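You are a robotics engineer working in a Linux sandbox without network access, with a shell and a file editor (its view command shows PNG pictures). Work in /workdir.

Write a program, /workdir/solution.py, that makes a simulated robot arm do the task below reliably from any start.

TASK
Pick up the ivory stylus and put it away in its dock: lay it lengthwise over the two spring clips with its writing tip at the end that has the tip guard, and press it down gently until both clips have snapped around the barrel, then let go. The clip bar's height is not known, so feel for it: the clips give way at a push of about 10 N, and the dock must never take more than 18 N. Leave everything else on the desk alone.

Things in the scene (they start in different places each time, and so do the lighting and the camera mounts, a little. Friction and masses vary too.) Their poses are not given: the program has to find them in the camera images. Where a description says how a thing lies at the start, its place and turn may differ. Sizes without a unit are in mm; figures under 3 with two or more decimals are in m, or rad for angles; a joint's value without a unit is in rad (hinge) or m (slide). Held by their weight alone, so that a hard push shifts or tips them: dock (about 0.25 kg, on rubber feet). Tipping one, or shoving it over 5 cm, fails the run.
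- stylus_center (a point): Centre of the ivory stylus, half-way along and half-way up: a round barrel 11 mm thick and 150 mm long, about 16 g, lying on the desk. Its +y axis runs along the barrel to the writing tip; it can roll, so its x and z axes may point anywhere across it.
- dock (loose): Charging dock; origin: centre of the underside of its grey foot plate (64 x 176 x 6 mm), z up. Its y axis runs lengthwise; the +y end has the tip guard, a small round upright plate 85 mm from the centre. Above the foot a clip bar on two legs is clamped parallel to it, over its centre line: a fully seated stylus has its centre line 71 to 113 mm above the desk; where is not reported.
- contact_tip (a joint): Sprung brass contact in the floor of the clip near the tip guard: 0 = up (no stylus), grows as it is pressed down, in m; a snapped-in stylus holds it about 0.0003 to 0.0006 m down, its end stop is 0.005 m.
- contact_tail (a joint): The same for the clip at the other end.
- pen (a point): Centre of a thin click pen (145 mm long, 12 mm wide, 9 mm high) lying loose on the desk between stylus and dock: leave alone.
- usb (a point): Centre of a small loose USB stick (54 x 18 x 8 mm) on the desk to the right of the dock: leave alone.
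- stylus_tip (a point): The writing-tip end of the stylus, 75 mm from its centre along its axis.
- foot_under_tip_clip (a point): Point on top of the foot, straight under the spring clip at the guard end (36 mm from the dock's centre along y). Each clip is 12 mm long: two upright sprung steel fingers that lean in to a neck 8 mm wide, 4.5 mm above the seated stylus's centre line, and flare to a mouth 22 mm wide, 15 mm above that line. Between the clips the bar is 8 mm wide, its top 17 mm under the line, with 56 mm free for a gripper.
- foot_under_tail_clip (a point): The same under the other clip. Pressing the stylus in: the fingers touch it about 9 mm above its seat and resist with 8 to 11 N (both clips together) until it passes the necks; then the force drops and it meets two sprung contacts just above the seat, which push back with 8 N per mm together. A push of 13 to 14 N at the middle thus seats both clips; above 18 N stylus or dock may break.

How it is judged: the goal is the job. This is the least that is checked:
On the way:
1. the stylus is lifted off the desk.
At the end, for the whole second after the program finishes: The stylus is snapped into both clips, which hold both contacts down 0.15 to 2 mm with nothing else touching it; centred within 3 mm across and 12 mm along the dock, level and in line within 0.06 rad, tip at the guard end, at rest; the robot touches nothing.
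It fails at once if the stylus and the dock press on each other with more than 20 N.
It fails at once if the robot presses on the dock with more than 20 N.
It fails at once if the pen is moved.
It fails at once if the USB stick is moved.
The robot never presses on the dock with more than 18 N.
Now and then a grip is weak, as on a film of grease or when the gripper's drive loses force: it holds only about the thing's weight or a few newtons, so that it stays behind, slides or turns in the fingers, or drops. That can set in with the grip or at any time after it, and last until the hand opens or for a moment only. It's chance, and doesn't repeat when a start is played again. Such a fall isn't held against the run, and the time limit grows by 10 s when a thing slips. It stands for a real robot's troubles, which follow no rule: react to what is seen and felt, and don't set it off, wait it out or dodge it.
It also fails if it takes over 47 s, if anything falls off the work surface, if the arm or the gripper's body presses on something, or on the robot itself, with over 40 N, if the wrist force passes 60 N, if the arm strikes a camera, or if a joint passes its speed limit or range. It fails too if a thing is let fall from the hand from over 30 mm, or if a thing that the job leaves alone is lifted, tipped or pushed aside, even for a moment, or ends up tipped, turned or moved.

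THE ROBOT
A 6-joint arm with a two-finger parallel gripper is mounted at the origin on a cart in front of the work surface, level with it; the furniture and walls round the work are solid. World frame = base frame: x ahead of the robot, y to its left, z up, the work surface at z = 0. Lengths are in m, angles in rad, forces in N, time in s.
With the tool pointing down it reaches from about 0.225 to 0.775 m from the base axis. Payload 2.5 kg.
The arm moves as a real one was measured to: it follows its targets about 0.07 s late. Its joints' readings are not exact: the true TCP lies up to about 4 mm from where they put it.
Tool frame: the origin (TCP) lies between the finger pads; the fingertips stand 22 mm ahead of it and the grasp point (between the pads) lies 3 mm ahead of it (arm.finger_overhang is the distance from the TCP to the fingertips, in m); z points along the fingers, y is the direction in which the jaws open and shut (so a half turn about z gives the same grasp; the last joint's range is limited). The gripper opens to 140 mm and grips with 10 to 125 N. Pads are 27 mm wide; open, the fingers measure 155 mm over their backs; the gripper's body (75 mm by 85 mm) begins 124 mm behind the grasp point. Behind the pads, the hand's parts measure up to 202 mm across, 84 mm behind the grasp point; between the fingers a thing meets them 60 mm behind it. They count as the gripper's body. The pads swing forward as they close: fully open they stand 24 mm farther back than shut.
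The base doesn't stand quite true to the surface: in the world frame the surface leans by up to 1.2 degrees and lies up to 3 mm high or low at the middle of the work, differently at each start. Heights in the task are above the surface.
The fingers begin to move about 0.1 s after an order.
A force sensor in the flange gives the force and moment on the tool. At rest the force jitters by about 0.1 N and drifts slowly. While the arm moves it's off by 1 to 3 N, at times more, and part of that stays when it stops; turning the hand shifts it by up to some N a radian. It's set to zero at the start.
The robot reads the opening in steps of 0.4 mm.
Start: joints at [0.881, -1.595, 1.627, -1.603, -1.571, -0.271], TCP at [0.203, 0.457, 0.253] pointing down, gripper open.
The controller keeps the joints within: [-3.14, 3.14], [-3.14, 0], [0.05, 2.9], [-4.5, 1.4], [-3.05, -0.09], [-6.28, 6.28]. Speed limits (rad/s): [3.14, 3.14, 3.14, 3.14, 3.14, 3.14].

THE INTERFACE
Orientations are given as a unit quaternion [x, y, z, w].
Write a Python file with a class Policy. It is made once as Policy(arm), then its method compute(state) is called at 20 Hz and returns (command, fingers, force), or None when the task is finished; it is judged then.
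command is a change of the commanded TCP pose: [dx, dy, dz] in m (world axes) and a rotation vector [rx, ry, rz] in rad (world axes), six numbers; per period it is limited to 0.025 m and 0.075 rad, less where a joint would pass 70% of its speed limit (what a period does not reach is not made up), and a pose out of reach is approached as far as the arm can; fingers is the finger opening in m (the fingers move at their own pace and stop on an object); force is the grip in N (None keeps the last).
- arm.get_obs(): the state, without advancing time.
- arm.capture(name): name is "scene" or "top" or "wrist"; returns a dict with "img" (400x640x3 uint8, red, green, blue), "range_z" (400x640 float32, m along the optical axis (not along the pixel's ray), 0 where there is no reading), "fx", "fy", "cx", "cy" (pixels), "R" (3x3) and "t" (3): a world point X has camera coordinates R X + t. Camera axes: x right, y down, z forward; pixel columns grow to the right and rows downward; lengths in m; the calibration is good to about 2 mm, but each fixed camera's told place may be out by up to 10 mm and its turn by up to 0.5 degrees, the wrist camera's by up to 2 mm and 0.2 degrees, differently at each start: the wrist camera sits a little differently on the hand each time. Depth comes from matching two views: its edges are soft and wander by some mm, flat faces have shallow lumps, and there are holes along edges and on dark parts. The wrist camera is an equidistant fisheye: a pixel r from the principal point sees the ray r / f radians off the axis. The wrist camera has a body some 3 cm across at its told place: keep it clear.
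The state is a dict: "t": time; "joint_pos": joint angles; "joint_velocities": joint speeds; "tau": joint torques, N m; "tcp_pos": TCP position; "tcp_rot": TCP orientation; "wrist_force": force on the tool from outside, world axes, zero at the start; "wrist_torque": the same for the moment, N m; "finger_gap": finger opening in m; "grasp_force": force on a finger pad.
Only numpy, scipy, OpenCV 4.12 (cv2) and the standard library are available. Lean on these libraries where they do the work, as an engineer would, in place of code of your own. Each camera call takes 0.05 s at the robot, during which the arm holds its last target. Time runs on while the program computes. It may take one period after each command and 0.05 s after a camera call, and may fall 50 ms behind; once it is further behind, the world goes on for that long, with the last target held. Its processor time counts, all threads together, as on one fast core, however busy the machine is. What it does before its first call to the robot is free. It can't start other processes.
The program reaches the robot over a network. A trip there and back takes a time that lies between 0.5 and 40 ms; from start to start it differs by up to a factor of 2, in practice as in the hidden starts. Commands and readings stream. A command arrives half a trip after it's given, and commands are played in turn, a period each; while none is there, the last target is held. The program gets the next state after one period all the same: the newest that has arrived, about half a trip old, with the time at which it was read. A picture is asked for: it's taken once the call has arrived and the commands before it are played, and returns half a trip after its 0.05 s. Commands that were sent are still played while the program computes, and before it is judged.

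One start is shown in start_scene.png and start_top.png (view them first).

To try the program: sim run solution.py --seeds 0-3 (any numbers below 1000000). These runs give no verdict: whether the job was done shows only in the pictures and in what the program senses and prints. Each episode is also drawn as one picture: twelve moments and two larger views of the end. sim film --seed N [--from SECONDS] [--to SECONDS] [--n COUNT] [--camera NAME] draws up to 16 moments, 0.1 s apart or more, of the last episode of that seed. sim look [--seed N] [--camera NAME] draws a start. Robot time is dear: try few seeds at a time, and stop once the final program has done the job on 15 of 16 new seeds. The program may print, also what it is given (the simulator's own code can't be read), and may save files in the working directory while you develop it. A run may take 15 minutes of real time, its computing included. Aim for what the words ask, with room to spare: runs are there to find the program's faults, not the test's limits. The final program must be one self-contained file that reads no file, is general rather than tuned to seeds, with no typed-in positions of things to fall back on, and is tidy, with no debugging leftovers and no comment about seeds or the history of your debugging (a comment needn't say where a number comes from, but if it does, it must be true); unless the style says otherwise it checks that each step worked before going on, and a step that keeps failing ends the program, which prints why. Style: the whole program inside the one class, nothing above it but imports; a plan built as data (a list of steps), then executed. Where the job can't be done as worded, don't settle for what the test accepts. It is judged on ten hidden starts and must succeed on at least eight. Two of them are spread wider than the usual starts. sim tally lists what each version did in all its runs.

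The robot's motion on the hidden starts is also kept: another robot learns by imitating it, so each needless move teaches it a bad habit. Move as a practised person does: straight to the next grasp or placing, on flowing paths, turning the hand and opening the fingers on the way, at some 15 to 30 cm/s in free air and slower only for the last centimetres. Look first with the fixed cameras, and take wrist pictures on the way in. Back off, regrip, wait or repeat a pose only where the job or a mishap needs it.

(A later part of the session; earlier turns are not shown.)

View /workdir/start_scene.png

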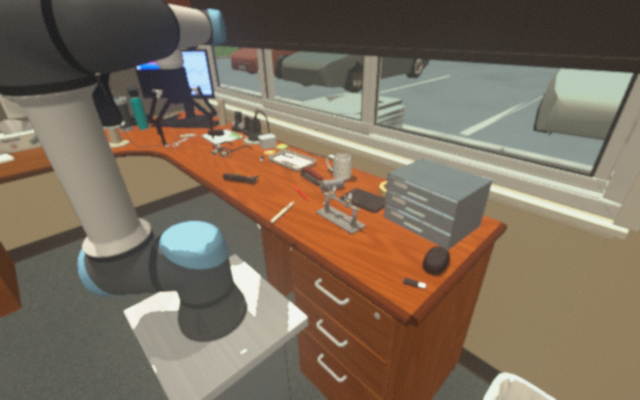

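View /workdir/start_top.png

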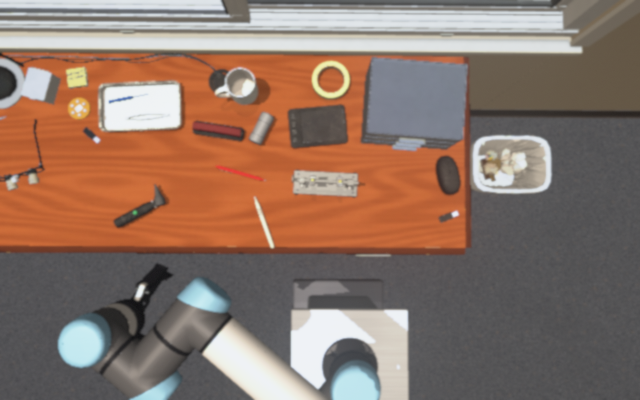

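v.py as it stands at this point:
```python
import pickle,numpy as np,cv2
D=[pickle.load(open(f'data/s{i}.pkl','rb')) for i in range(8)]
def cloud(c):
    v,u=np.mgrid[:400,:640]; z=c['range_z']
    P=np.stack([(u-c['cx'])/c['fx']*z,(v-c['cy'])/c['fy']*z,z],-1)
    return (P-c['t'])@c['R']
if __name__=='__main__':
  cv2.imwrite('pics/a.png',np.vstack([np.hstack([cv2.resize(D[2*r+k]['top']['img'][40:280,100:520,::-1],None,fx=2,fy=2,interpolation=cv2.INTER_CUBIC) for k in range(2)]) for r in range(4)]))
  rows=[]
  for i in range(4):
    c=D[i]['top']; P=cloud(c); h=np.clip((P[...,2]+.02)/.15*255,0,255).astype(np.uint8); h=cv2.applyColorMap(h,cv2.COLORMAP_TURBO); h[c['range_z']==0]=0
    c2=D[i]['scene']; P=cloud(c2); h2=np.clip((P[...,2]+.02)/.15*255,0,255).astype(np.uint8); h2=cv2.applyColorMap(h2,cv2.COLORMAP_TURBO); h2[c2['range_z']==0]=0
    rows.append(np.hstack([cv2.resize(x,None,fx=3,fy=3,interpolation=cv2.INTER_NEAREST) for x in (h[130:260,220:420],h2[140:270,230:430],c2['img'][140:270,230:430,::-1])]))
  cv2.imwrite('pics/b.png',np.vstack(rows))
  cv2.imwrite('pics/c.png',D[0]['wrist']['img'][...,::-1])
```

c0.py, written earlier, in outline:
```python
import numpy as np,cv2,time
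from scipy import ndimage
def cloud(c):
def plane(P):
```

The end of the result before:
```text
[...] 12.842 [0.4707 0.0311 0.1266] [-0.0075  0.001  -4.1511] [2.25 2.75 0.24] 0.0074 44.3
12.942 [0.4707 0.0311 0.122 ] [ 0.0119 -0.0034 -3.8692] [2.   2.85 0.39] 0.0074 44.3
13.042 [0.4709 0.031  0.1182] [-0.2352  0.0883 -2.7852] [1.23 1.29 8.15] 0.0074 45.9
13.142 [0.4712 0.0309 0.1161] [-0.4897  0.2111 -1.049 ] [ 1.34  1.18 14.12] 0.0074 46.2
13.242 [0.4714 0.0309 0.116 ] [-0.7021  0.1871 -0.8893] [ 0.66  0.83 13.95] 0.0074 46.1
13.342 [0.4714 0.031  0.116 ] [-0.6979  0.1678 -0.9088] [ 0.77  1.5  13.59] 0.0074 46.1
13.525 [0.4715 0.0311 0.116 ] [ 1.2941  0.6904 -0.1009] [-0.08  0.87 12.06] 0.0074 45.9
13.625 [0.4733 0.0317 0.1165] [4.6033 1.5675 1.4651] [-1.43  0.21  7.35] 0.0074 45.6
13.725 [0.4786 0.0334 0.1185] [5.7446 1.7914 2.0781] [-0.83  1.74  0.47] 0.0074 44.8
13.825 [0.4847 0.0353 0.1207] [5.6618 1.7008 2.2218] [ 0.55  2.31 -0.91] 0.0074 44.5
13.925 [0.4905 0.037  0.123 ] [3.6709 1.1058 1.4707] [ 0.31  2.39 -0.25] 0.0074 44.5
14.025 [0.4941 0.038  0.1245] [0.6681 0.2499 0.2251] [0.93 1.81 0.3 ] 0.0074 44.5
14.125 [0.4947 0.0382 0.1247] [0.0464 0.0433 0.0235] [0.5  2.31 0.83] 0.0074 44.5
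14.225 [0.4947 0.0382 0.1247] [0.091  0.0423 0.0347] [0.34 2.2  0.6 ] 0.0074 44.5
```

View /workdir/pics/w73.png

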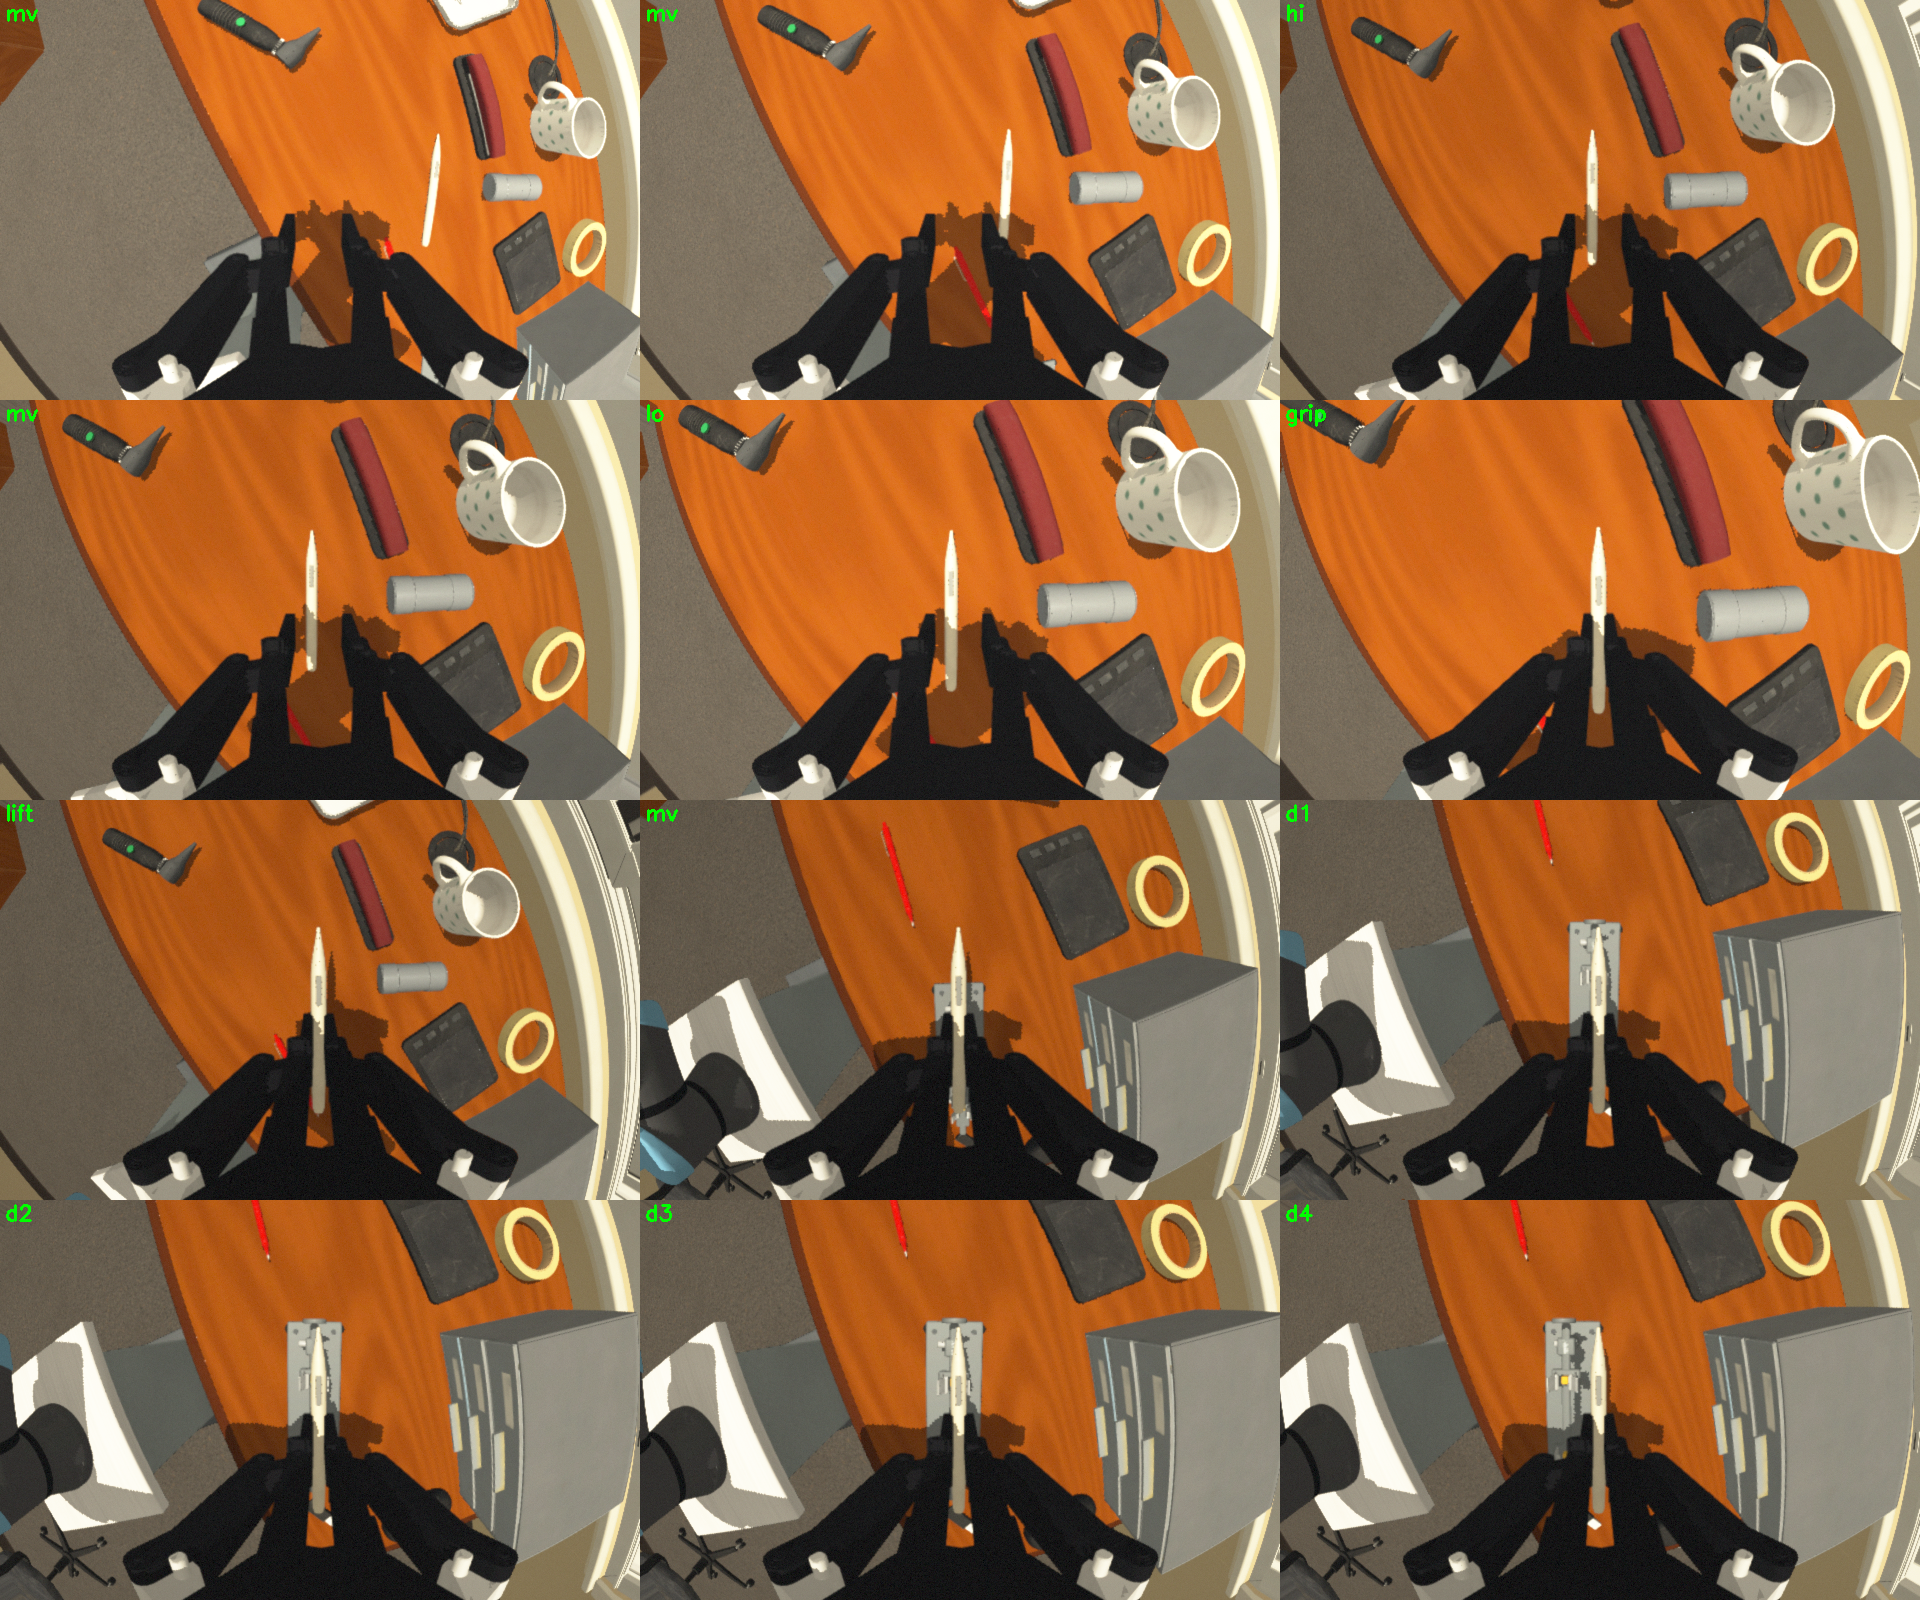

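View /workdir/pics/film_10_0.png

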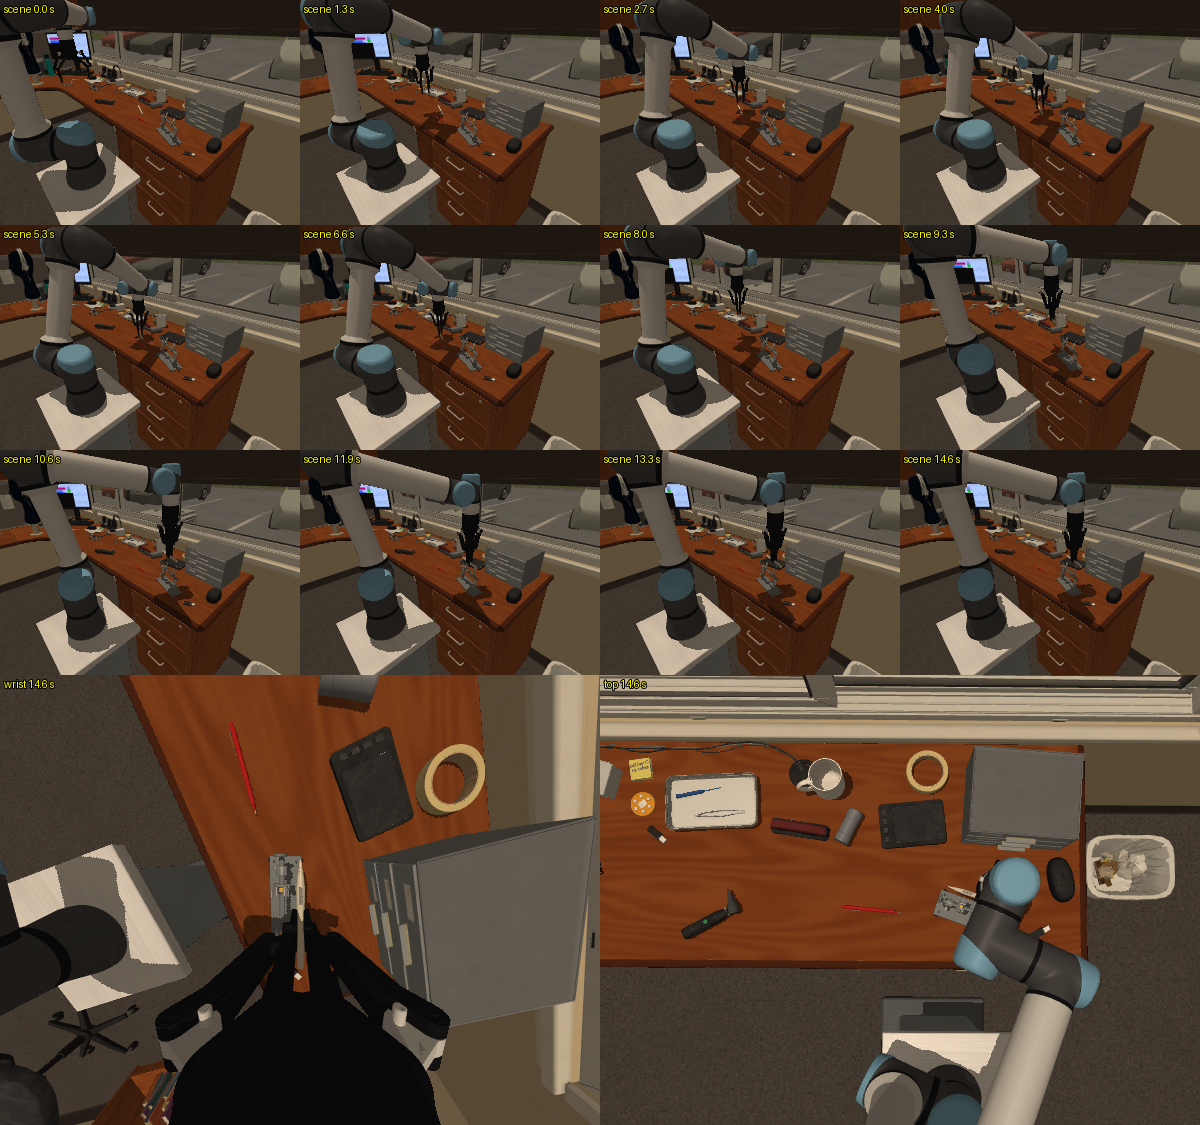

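```bash
cd /workdir; cat > v3.py <<'E'
import pickle,numpy as np,cv2,sys
def wc(w):
    v,u=np.mgrid[:400,:640]; a=(u-w['cx'])/w['fx']; bb=(v-w['cy'])/w['fy']; r=np.hypot(a,bb); D=np.stack([a*np.sinc(r/np.pi),bb*np.sinc(r/np.pi),np.cos(r)],-1)
    return (D*(w['range_z']/D[...,2])[...,None]-w['t'])@w['R']
if __name__=='__main__':
 rows=[]
 for f,idx in (('73',(4,6,8,9,11)),('1507',(4,6,8,9,11))):
  log,pics=pickle.load(open(f'data/p1_{f}.pkl','rb'))
  a=[];b=[]
  for i in idx:
    c=pics[i][1]; P=wc(c); h=cv2.applyColorMap(np.clip((P[...,2]+.01)/.2*255,0,255).astype(np.uint8),cv2.COLORMAP_TURBO); h[c['range_z']==0]=0
    a.append(cv2.resize(c['img'][100:330,260:360,::-1],None,fx=4,fy=4,interpolation=cv2.INTER_NEAREST)); b.append(cv2.resize(h[100:330,260:360],None,fx=4,fy=4,interpolation=cv2.INTER_NEAREST))
  cv2.imwrite(f'pics/z{f}.png',np.vstack([np.hstack(a),np.hstack(b)]))
E
python3 v3.py
```

View /workdir/pics/z73.png

View /workdir/pics/z1507.png

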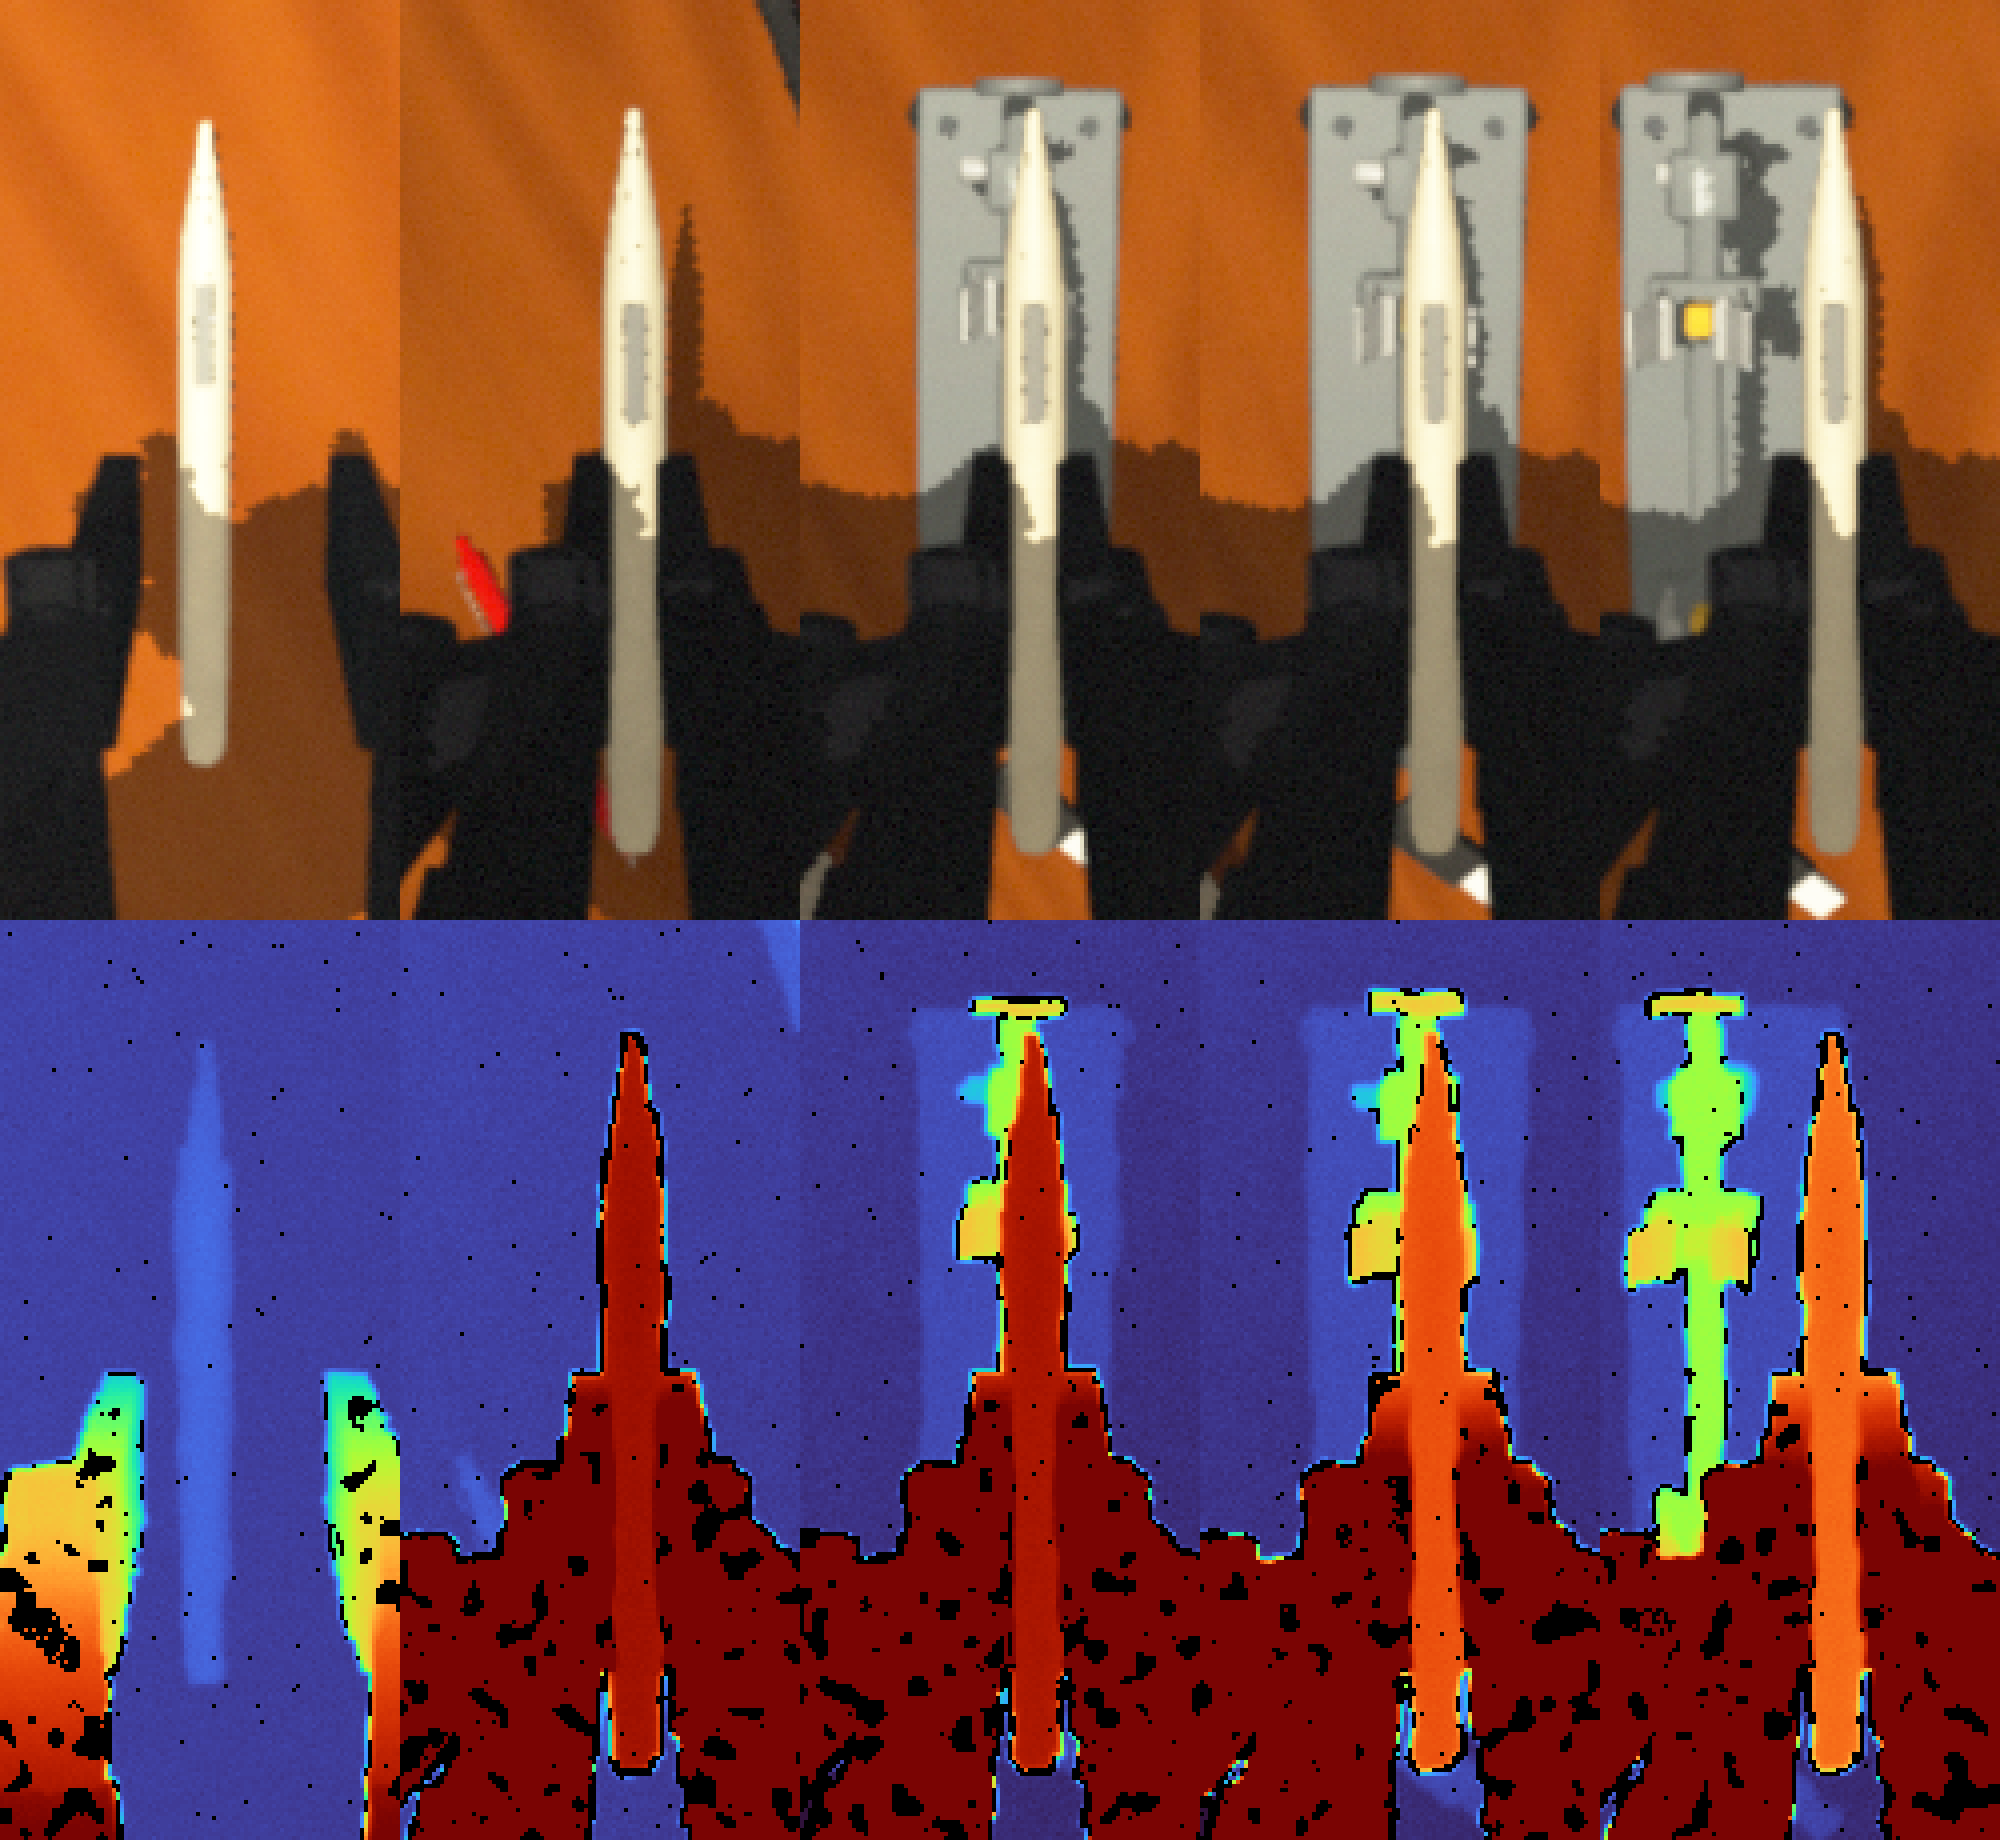

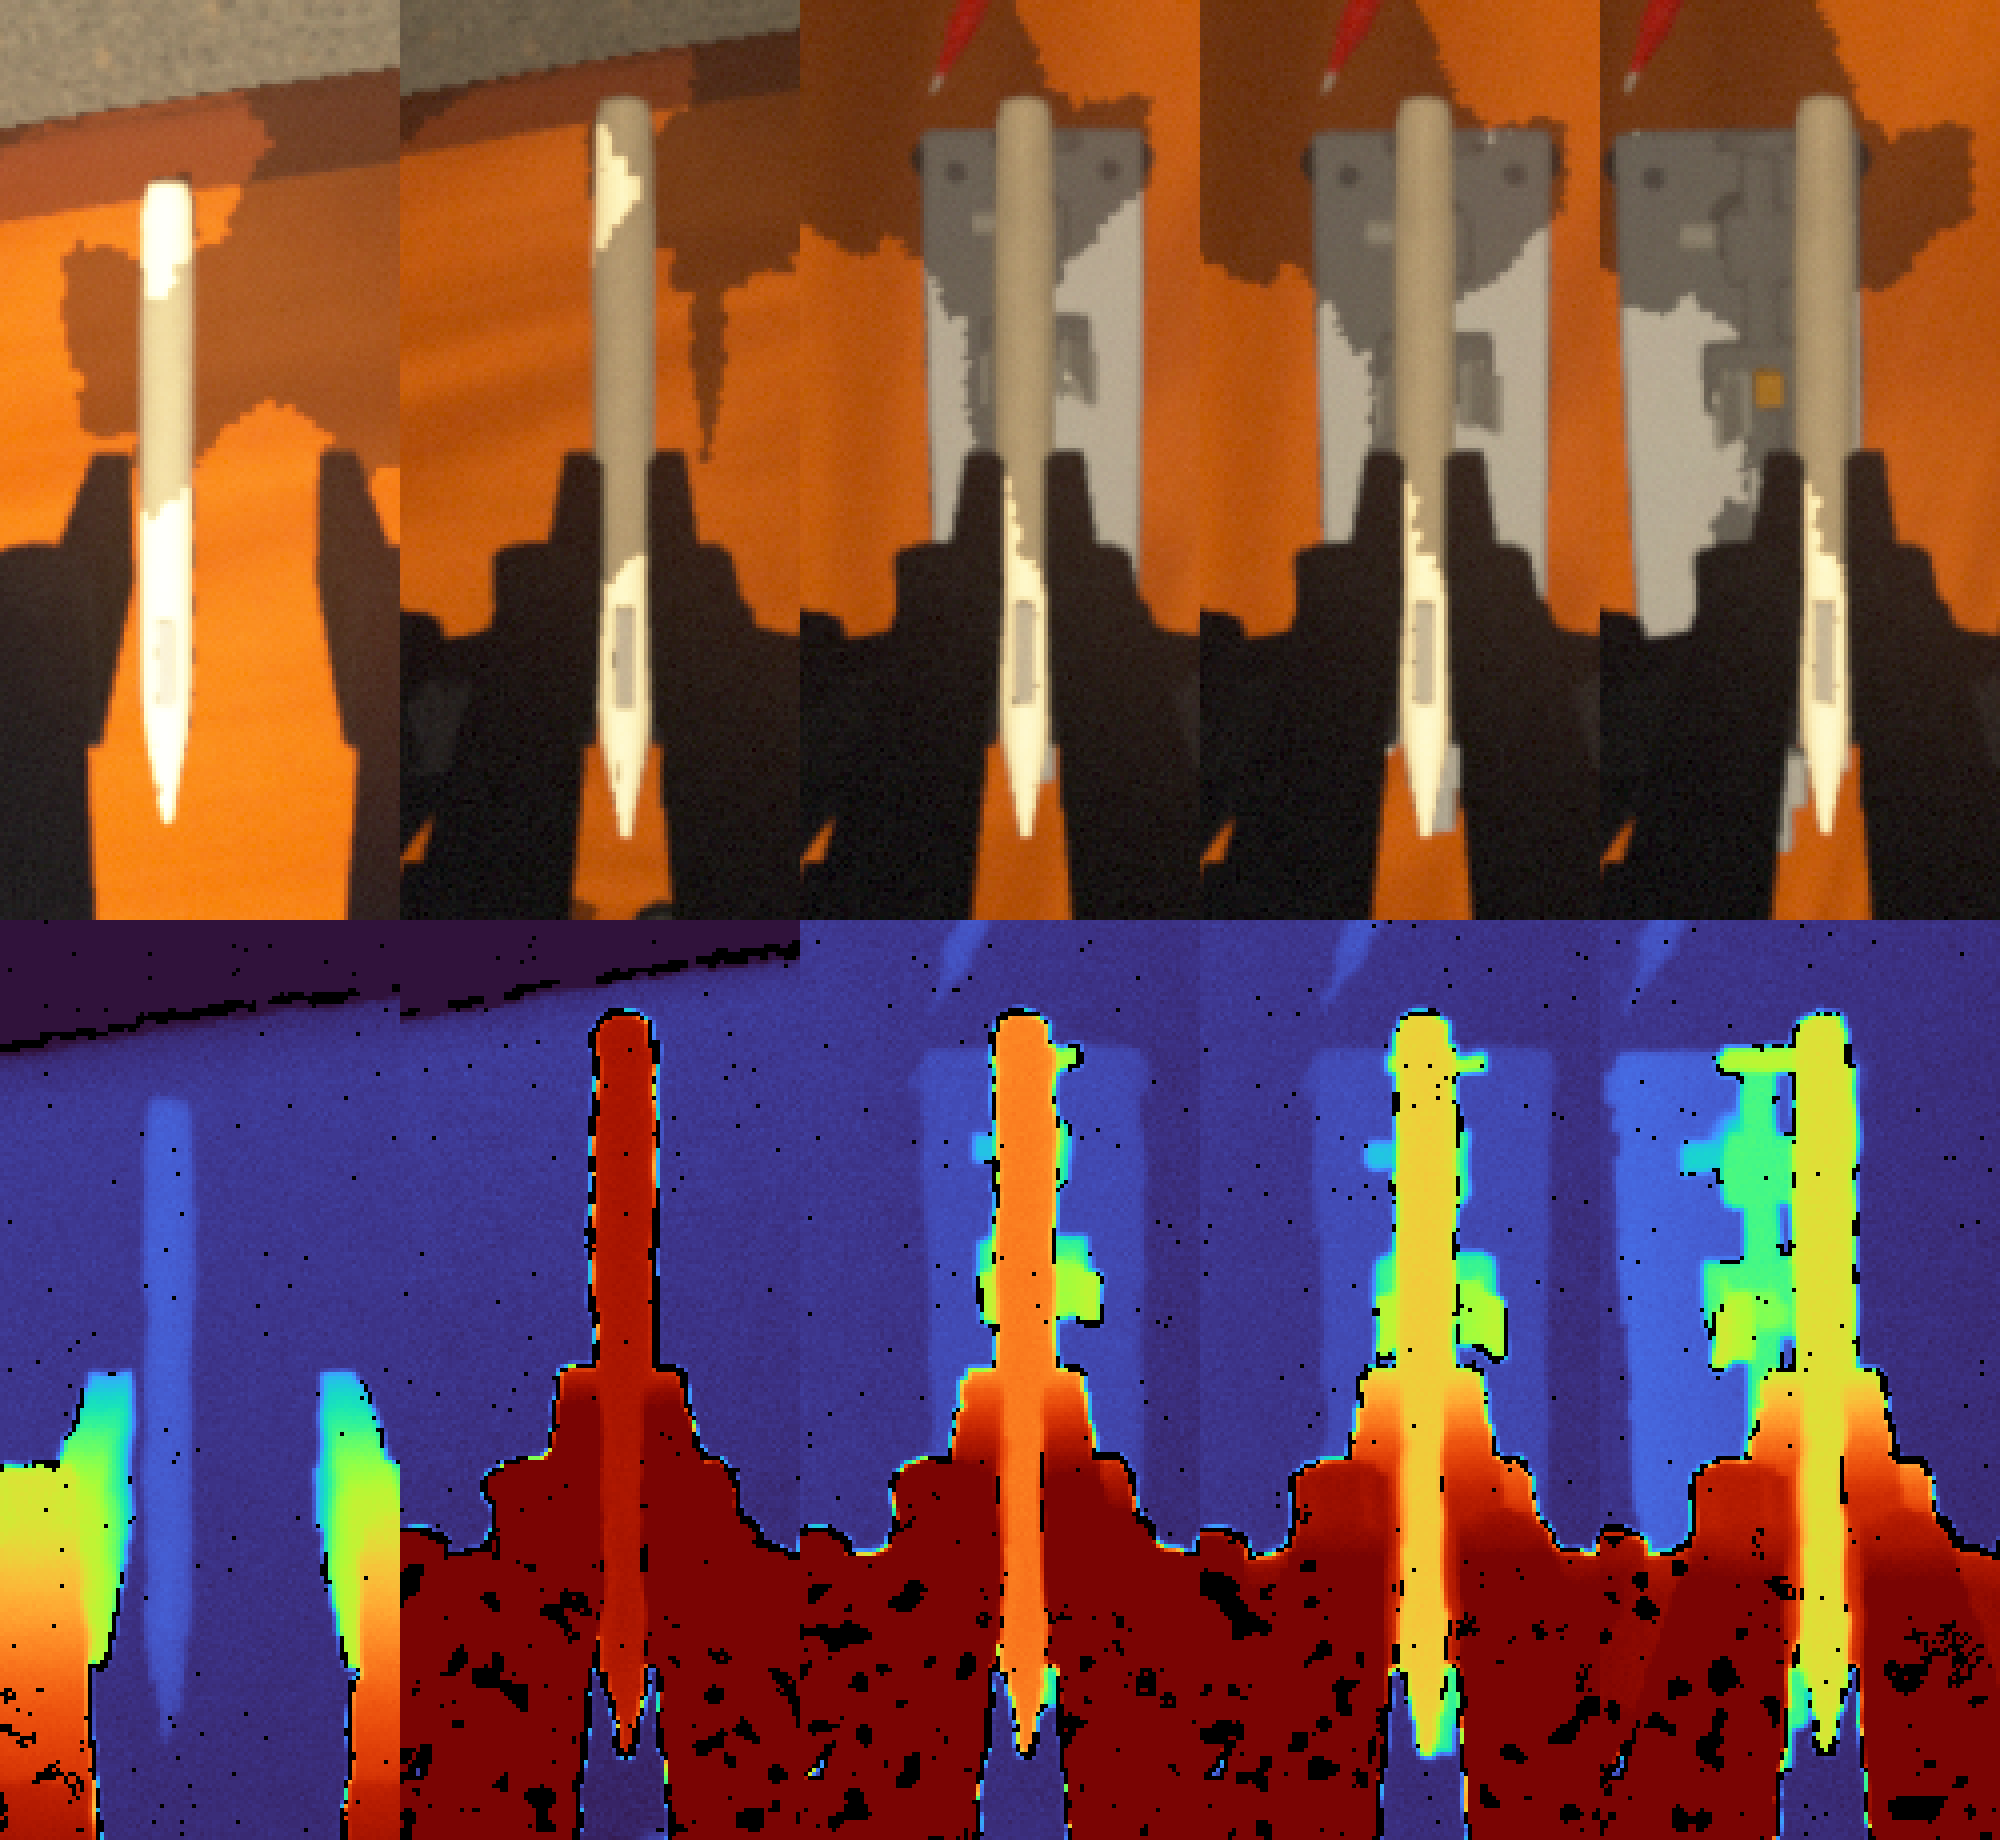

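```bash
cd /workdir; cat > v4.py <<'E'
from v import *; from v3 import wc; from c0 import coarse,plane
from scipy.spatial.transform import Rotation as Ro
np.set_printoptions(precision=4,suppress=True,linewidth=200)
T=[]
for d in D:
    P=wc(d['wrist']); R=Ro.from_quat(d['st']['tcp_rot']).as_matrix(); Q=(P-d['st']['tcp_pos'])@R; Q[d['wrist']['range_z']==0]=np.nan; T.append(Q)
    m=(Q[...,2]<.03)&(Q[...,2]>-.04)&(d['wrist']['img'].max(-1)<70)
    print(np.nanmedian(Q[355:385,290:350],axis=(0,1)),np.nanmedian(Q[228:245,208:218],axis=(0,1)),np.nanmedian(Q[228:245,422:432],axis=(0,1)),np.nanmedian(Q[300:340,115:135],axis=(0,1)))
for d in D:
    k,dock,sty=coarse(d['top']); a=dock[1]*np.sign(dock[1][1]); out=[]
    for n in ('top','scene'):
        P=cloud(d[n])[d[n]['range_z']>0]; r=np.hypot(P[:,0],P[:,1]); k=plane(P[(abs(P[:,2])<.03)&(r>.25)&(r<.8)&(P[:,0]>.2)][::5])
        H=P[:,2]-P[:,:2]@k[:2]-k[2]; s=(P[:,:2]-dock[0][:2])@a; w=(P[:,:2]-dock[0][:2])@[a[1],-a[0]]
        m=(H>.045)&(H<.15)&(abs(s)<.115)&(abs(w)<.035); s=s[m];H=H[m]; s-=(s.max()+s.min())/2
        print(n,[int(1e3*H[(s>x)&(s<x+.01)].max(initial=0)) for x in np.arange(-.09,.09,.01)], np.percentile(H[abs(s)<.02],[50,75]),np.percentile(H,95).round(4))
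for f in ('73','1507'):
  log,pics=pickle.load(open(f'data/p1_{f}.pkl','rb'))
  c=pics[5][2]['tcp_pos']
  for n,w,_,_ in pics[:5]:
    P=wc(w); near=(np.linalg.norm(P[...,:2]-c[:2],axis=-1)<.1)&(w['range_z']>0)&(P[...,2]<.03)&(P[...,2]>-.02)
    k=plane(P[near&(w['img'][...,2]<.4*w['img'][...,0])]); m=near&(w['img'][...,2]>.5*w['img'][...,0])&(w['img'][...,0]>100)
    if m.sum()>10: print(n,k[:2],k@[c[0],c[1],1],np.median(P[m],0),P[m].min(0),P[m].max(0))
E
python3 v4.py
```

```text
[ 0.0083  0.0011 -0.1357] [ 0.0053 -0.0689 -0.0175] [ 0.0068  0.0712 -0.0216] [ 0.009  -0.0719 -0.1207]
[ 0.0088  0.0011 -0.1367] [ 0.0041 -0.0706 -0.0138] [ 0.009   0.0691 -0.0257] [ 0.0094 -0.0718 -0.1217]
[ 0.008   0.0008 -0.1351] [ 0.0055 -0.069  -0.0179] [ 0.0079  0.071  -0.0209] [ 0.009  -0.0725 -0.1206]
[ 0.0094  0.0005 -0.1368] [ 0.0044 -0.0699 -0.0155] [ 0.0075  0.071  -0.0223] [ 0.01   -0.0709 -0.122 ]
[ 0.0101  0.0005 -0.1371] [ 0.0044 -0.0693 -0.0163] [ 0.0075  0.0708 -0.0226] [ 0.0104 -0.0701 -0.1235]
[ 0.0108  0.0005 -0.1379] [ 0.0046 -0.0691 -0.0178] [ 0.007   0.0712 -0.0229] [ 0.0114 -0.069  -0.124 ]
[ 0.0094  0.0013 -0.1366] [ 0.004  -0.0687 -0.0161] [ 0.0077  0.0712 -0.0221] [ 0.01   -0.0709 -0.1221]
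[ 0.0095  0.0008 -0.1367] [ 0.0023 -0.0701 -0.0131] [ 0.0088  0.07   -0.0243] [ 0.0099 -0.0709 -0.1223]
top [73, 81, 93, 92, 91, 111, 88, 82, 82, 82, 83, 90, 111, 98, 87, 91, 89, 92] [0.0738 0.0781] 0.1047
scene [88, 87, 88, 109, 108, 104, 85, 83, 83, 87, 113, 112, 103, 104, 95, 110, 111, 90] [0.0873 0.0898] 0.105
top [58, 66, 70, 66, 80, 89, 62, 61, 58, 58, 64, 84, 88, 64, 69, 69, 63, 76] [0.0544 0.0574] 0.0822
scene [68, 68, 66, 95, 97, 87, 61, 60, 61, 62, 90, 93, 84, 66, 63, 62, 89, 80] [0.0641 0.0727] 0.0914
top [63, 71, 80, 79, 93, 103, 93, 72, 71, 71, 73, 72, 102, 94, 72, 82, 80, 76] [0.0614 0.0661] 0.0949
scene [79, 79, 82, 107, 101, 100, 84, 79, 76, 80, 95, 103, 92, 87, 75, 101, 95, 90] [0.0796 0.0852] 0.098
top [52, 59, 63, 53, 78, 77, 48, 49, 55, 55, 48, 80, 80, 57, 61, 58, 62, 64] [0.0486 0.0514] 0.0743
scene [58, 59, 56, 76, 85, 81, 63, 55, 53, 51, 60, 81, 79, 75, 58, 55, 81, 73] [0.053  0.0563] 0.0785
top [71, 82, 80, 75, 103, 95, 75, 67, 69, 74, 69, 91, 104, 81, 80, 77, 72, 81] [0.0612 0.0661] 0.0955
scene [76, 78, 93, 97, 85, 91, 88, 75, 76, 83, 91, 85, 90, 77, 76, 101, 99, 86] [0.0804 0.084 ] 0.0945
top [47, 57, 59, 56, 77, 77, 50, 46, 48, 50, 52, 61, 79, 60, 58, 57, 66, 55] [0.0474 0.05  ] 0.0757
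scene [56, 56, 54, 80, 83, 73, 63, 51, 51, 50, 74, 77, 74, 69, 51, 78, 79, 73] [0.0568 0.0615] 0.0764
top [82, 92, 100, 99, 105, 118, 91, 87, 80, 83, 85, 90, 117, 116, 92, 96, 87, 86] [0.0784 0.0816] 0.1114
scene [96, 97, 92, 118, 123, 118, 103, 99, 89, 95, 106, 118, 111, 96, 93, 93, 119, 110] [0.0899 0.0967] 0.1149
top [52, 64, 72, 65, 87, 92, 63, 61, 60, 58, 57, 74, 91, 60, 68, 67, 64, 67] [0.0541 0.0568] 0.0847
scene [66, 65, 69, 85, 91, 78, 58, 70, 57, 67, 85, 87, 85, 66, 79, 87, 86, 75] [0.0681 0.0731] 0.0855
mv [-0.0082  0.0109] 0.0014525490373204337 [0.5387 0.2717 0.0113] [0.4404 0.2157 0.0003] [0.6273 0.3502 0.03  ]
mv [-0.0089  0.0118] 0.002086492058373467 [0.5429 0.2815 0.0123] [0.4402 0.229  0.0005] [0.6275 0.3519 0.03  ]
hi [-0.0086  0.012 ] 0.0025914596073479358 [0.5335 0.2818 0.0125] [0.4896 0.2188 0.0009] [0.6278 0.3527 0.0299]
mv [-0.009   0.0118] 0.002442972266663005 [0.5335 0.2822 0.0123] [0.4888 0.2188 0.0011] [0.6282 0.3527 0.03  ]
lo [-0.0087  0.0122] 0.0027024113367444848 [0.5374 0.2773 0.0129] [0.4491 0.2182 0.0019] [0.6285 0.3527 0.0299]
mv [-0.023  -0.0058] -0.000834859336541002 [0.4091 0.3275 0.0083] [ 0.329   0.3138 -0.0011] [0.4609 0.3485 0.0292]
mv [-0.0186 -0.0052] -0.0008398810530727188 [0.329  0.3405 0.0099] [0.314  0.3297 0.0008] [0.3466 0.3448 0.0179]
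hi [-0.0183 -0.0027] -0.0005562536286670382 [0.3784 0.3333 0.01  ] [ 0.317   0.3164 -0.0004] [0.4643 0.3485 0.0136]
mv [-0.0183 -0.003 ] -0.0007432967205015266 [0.3794 0.3334 0.0099] [ 0.3168  0.3161 -0.0037] [0.468  0.3483 0.0134]
lo [-0.0179 -0.003 ] -0.0006363040040427564 [0.3783 0.3335 0.0099] [ 0.3169  0.316  -0.0018] [0.4677 0.3483 0.0132]
```

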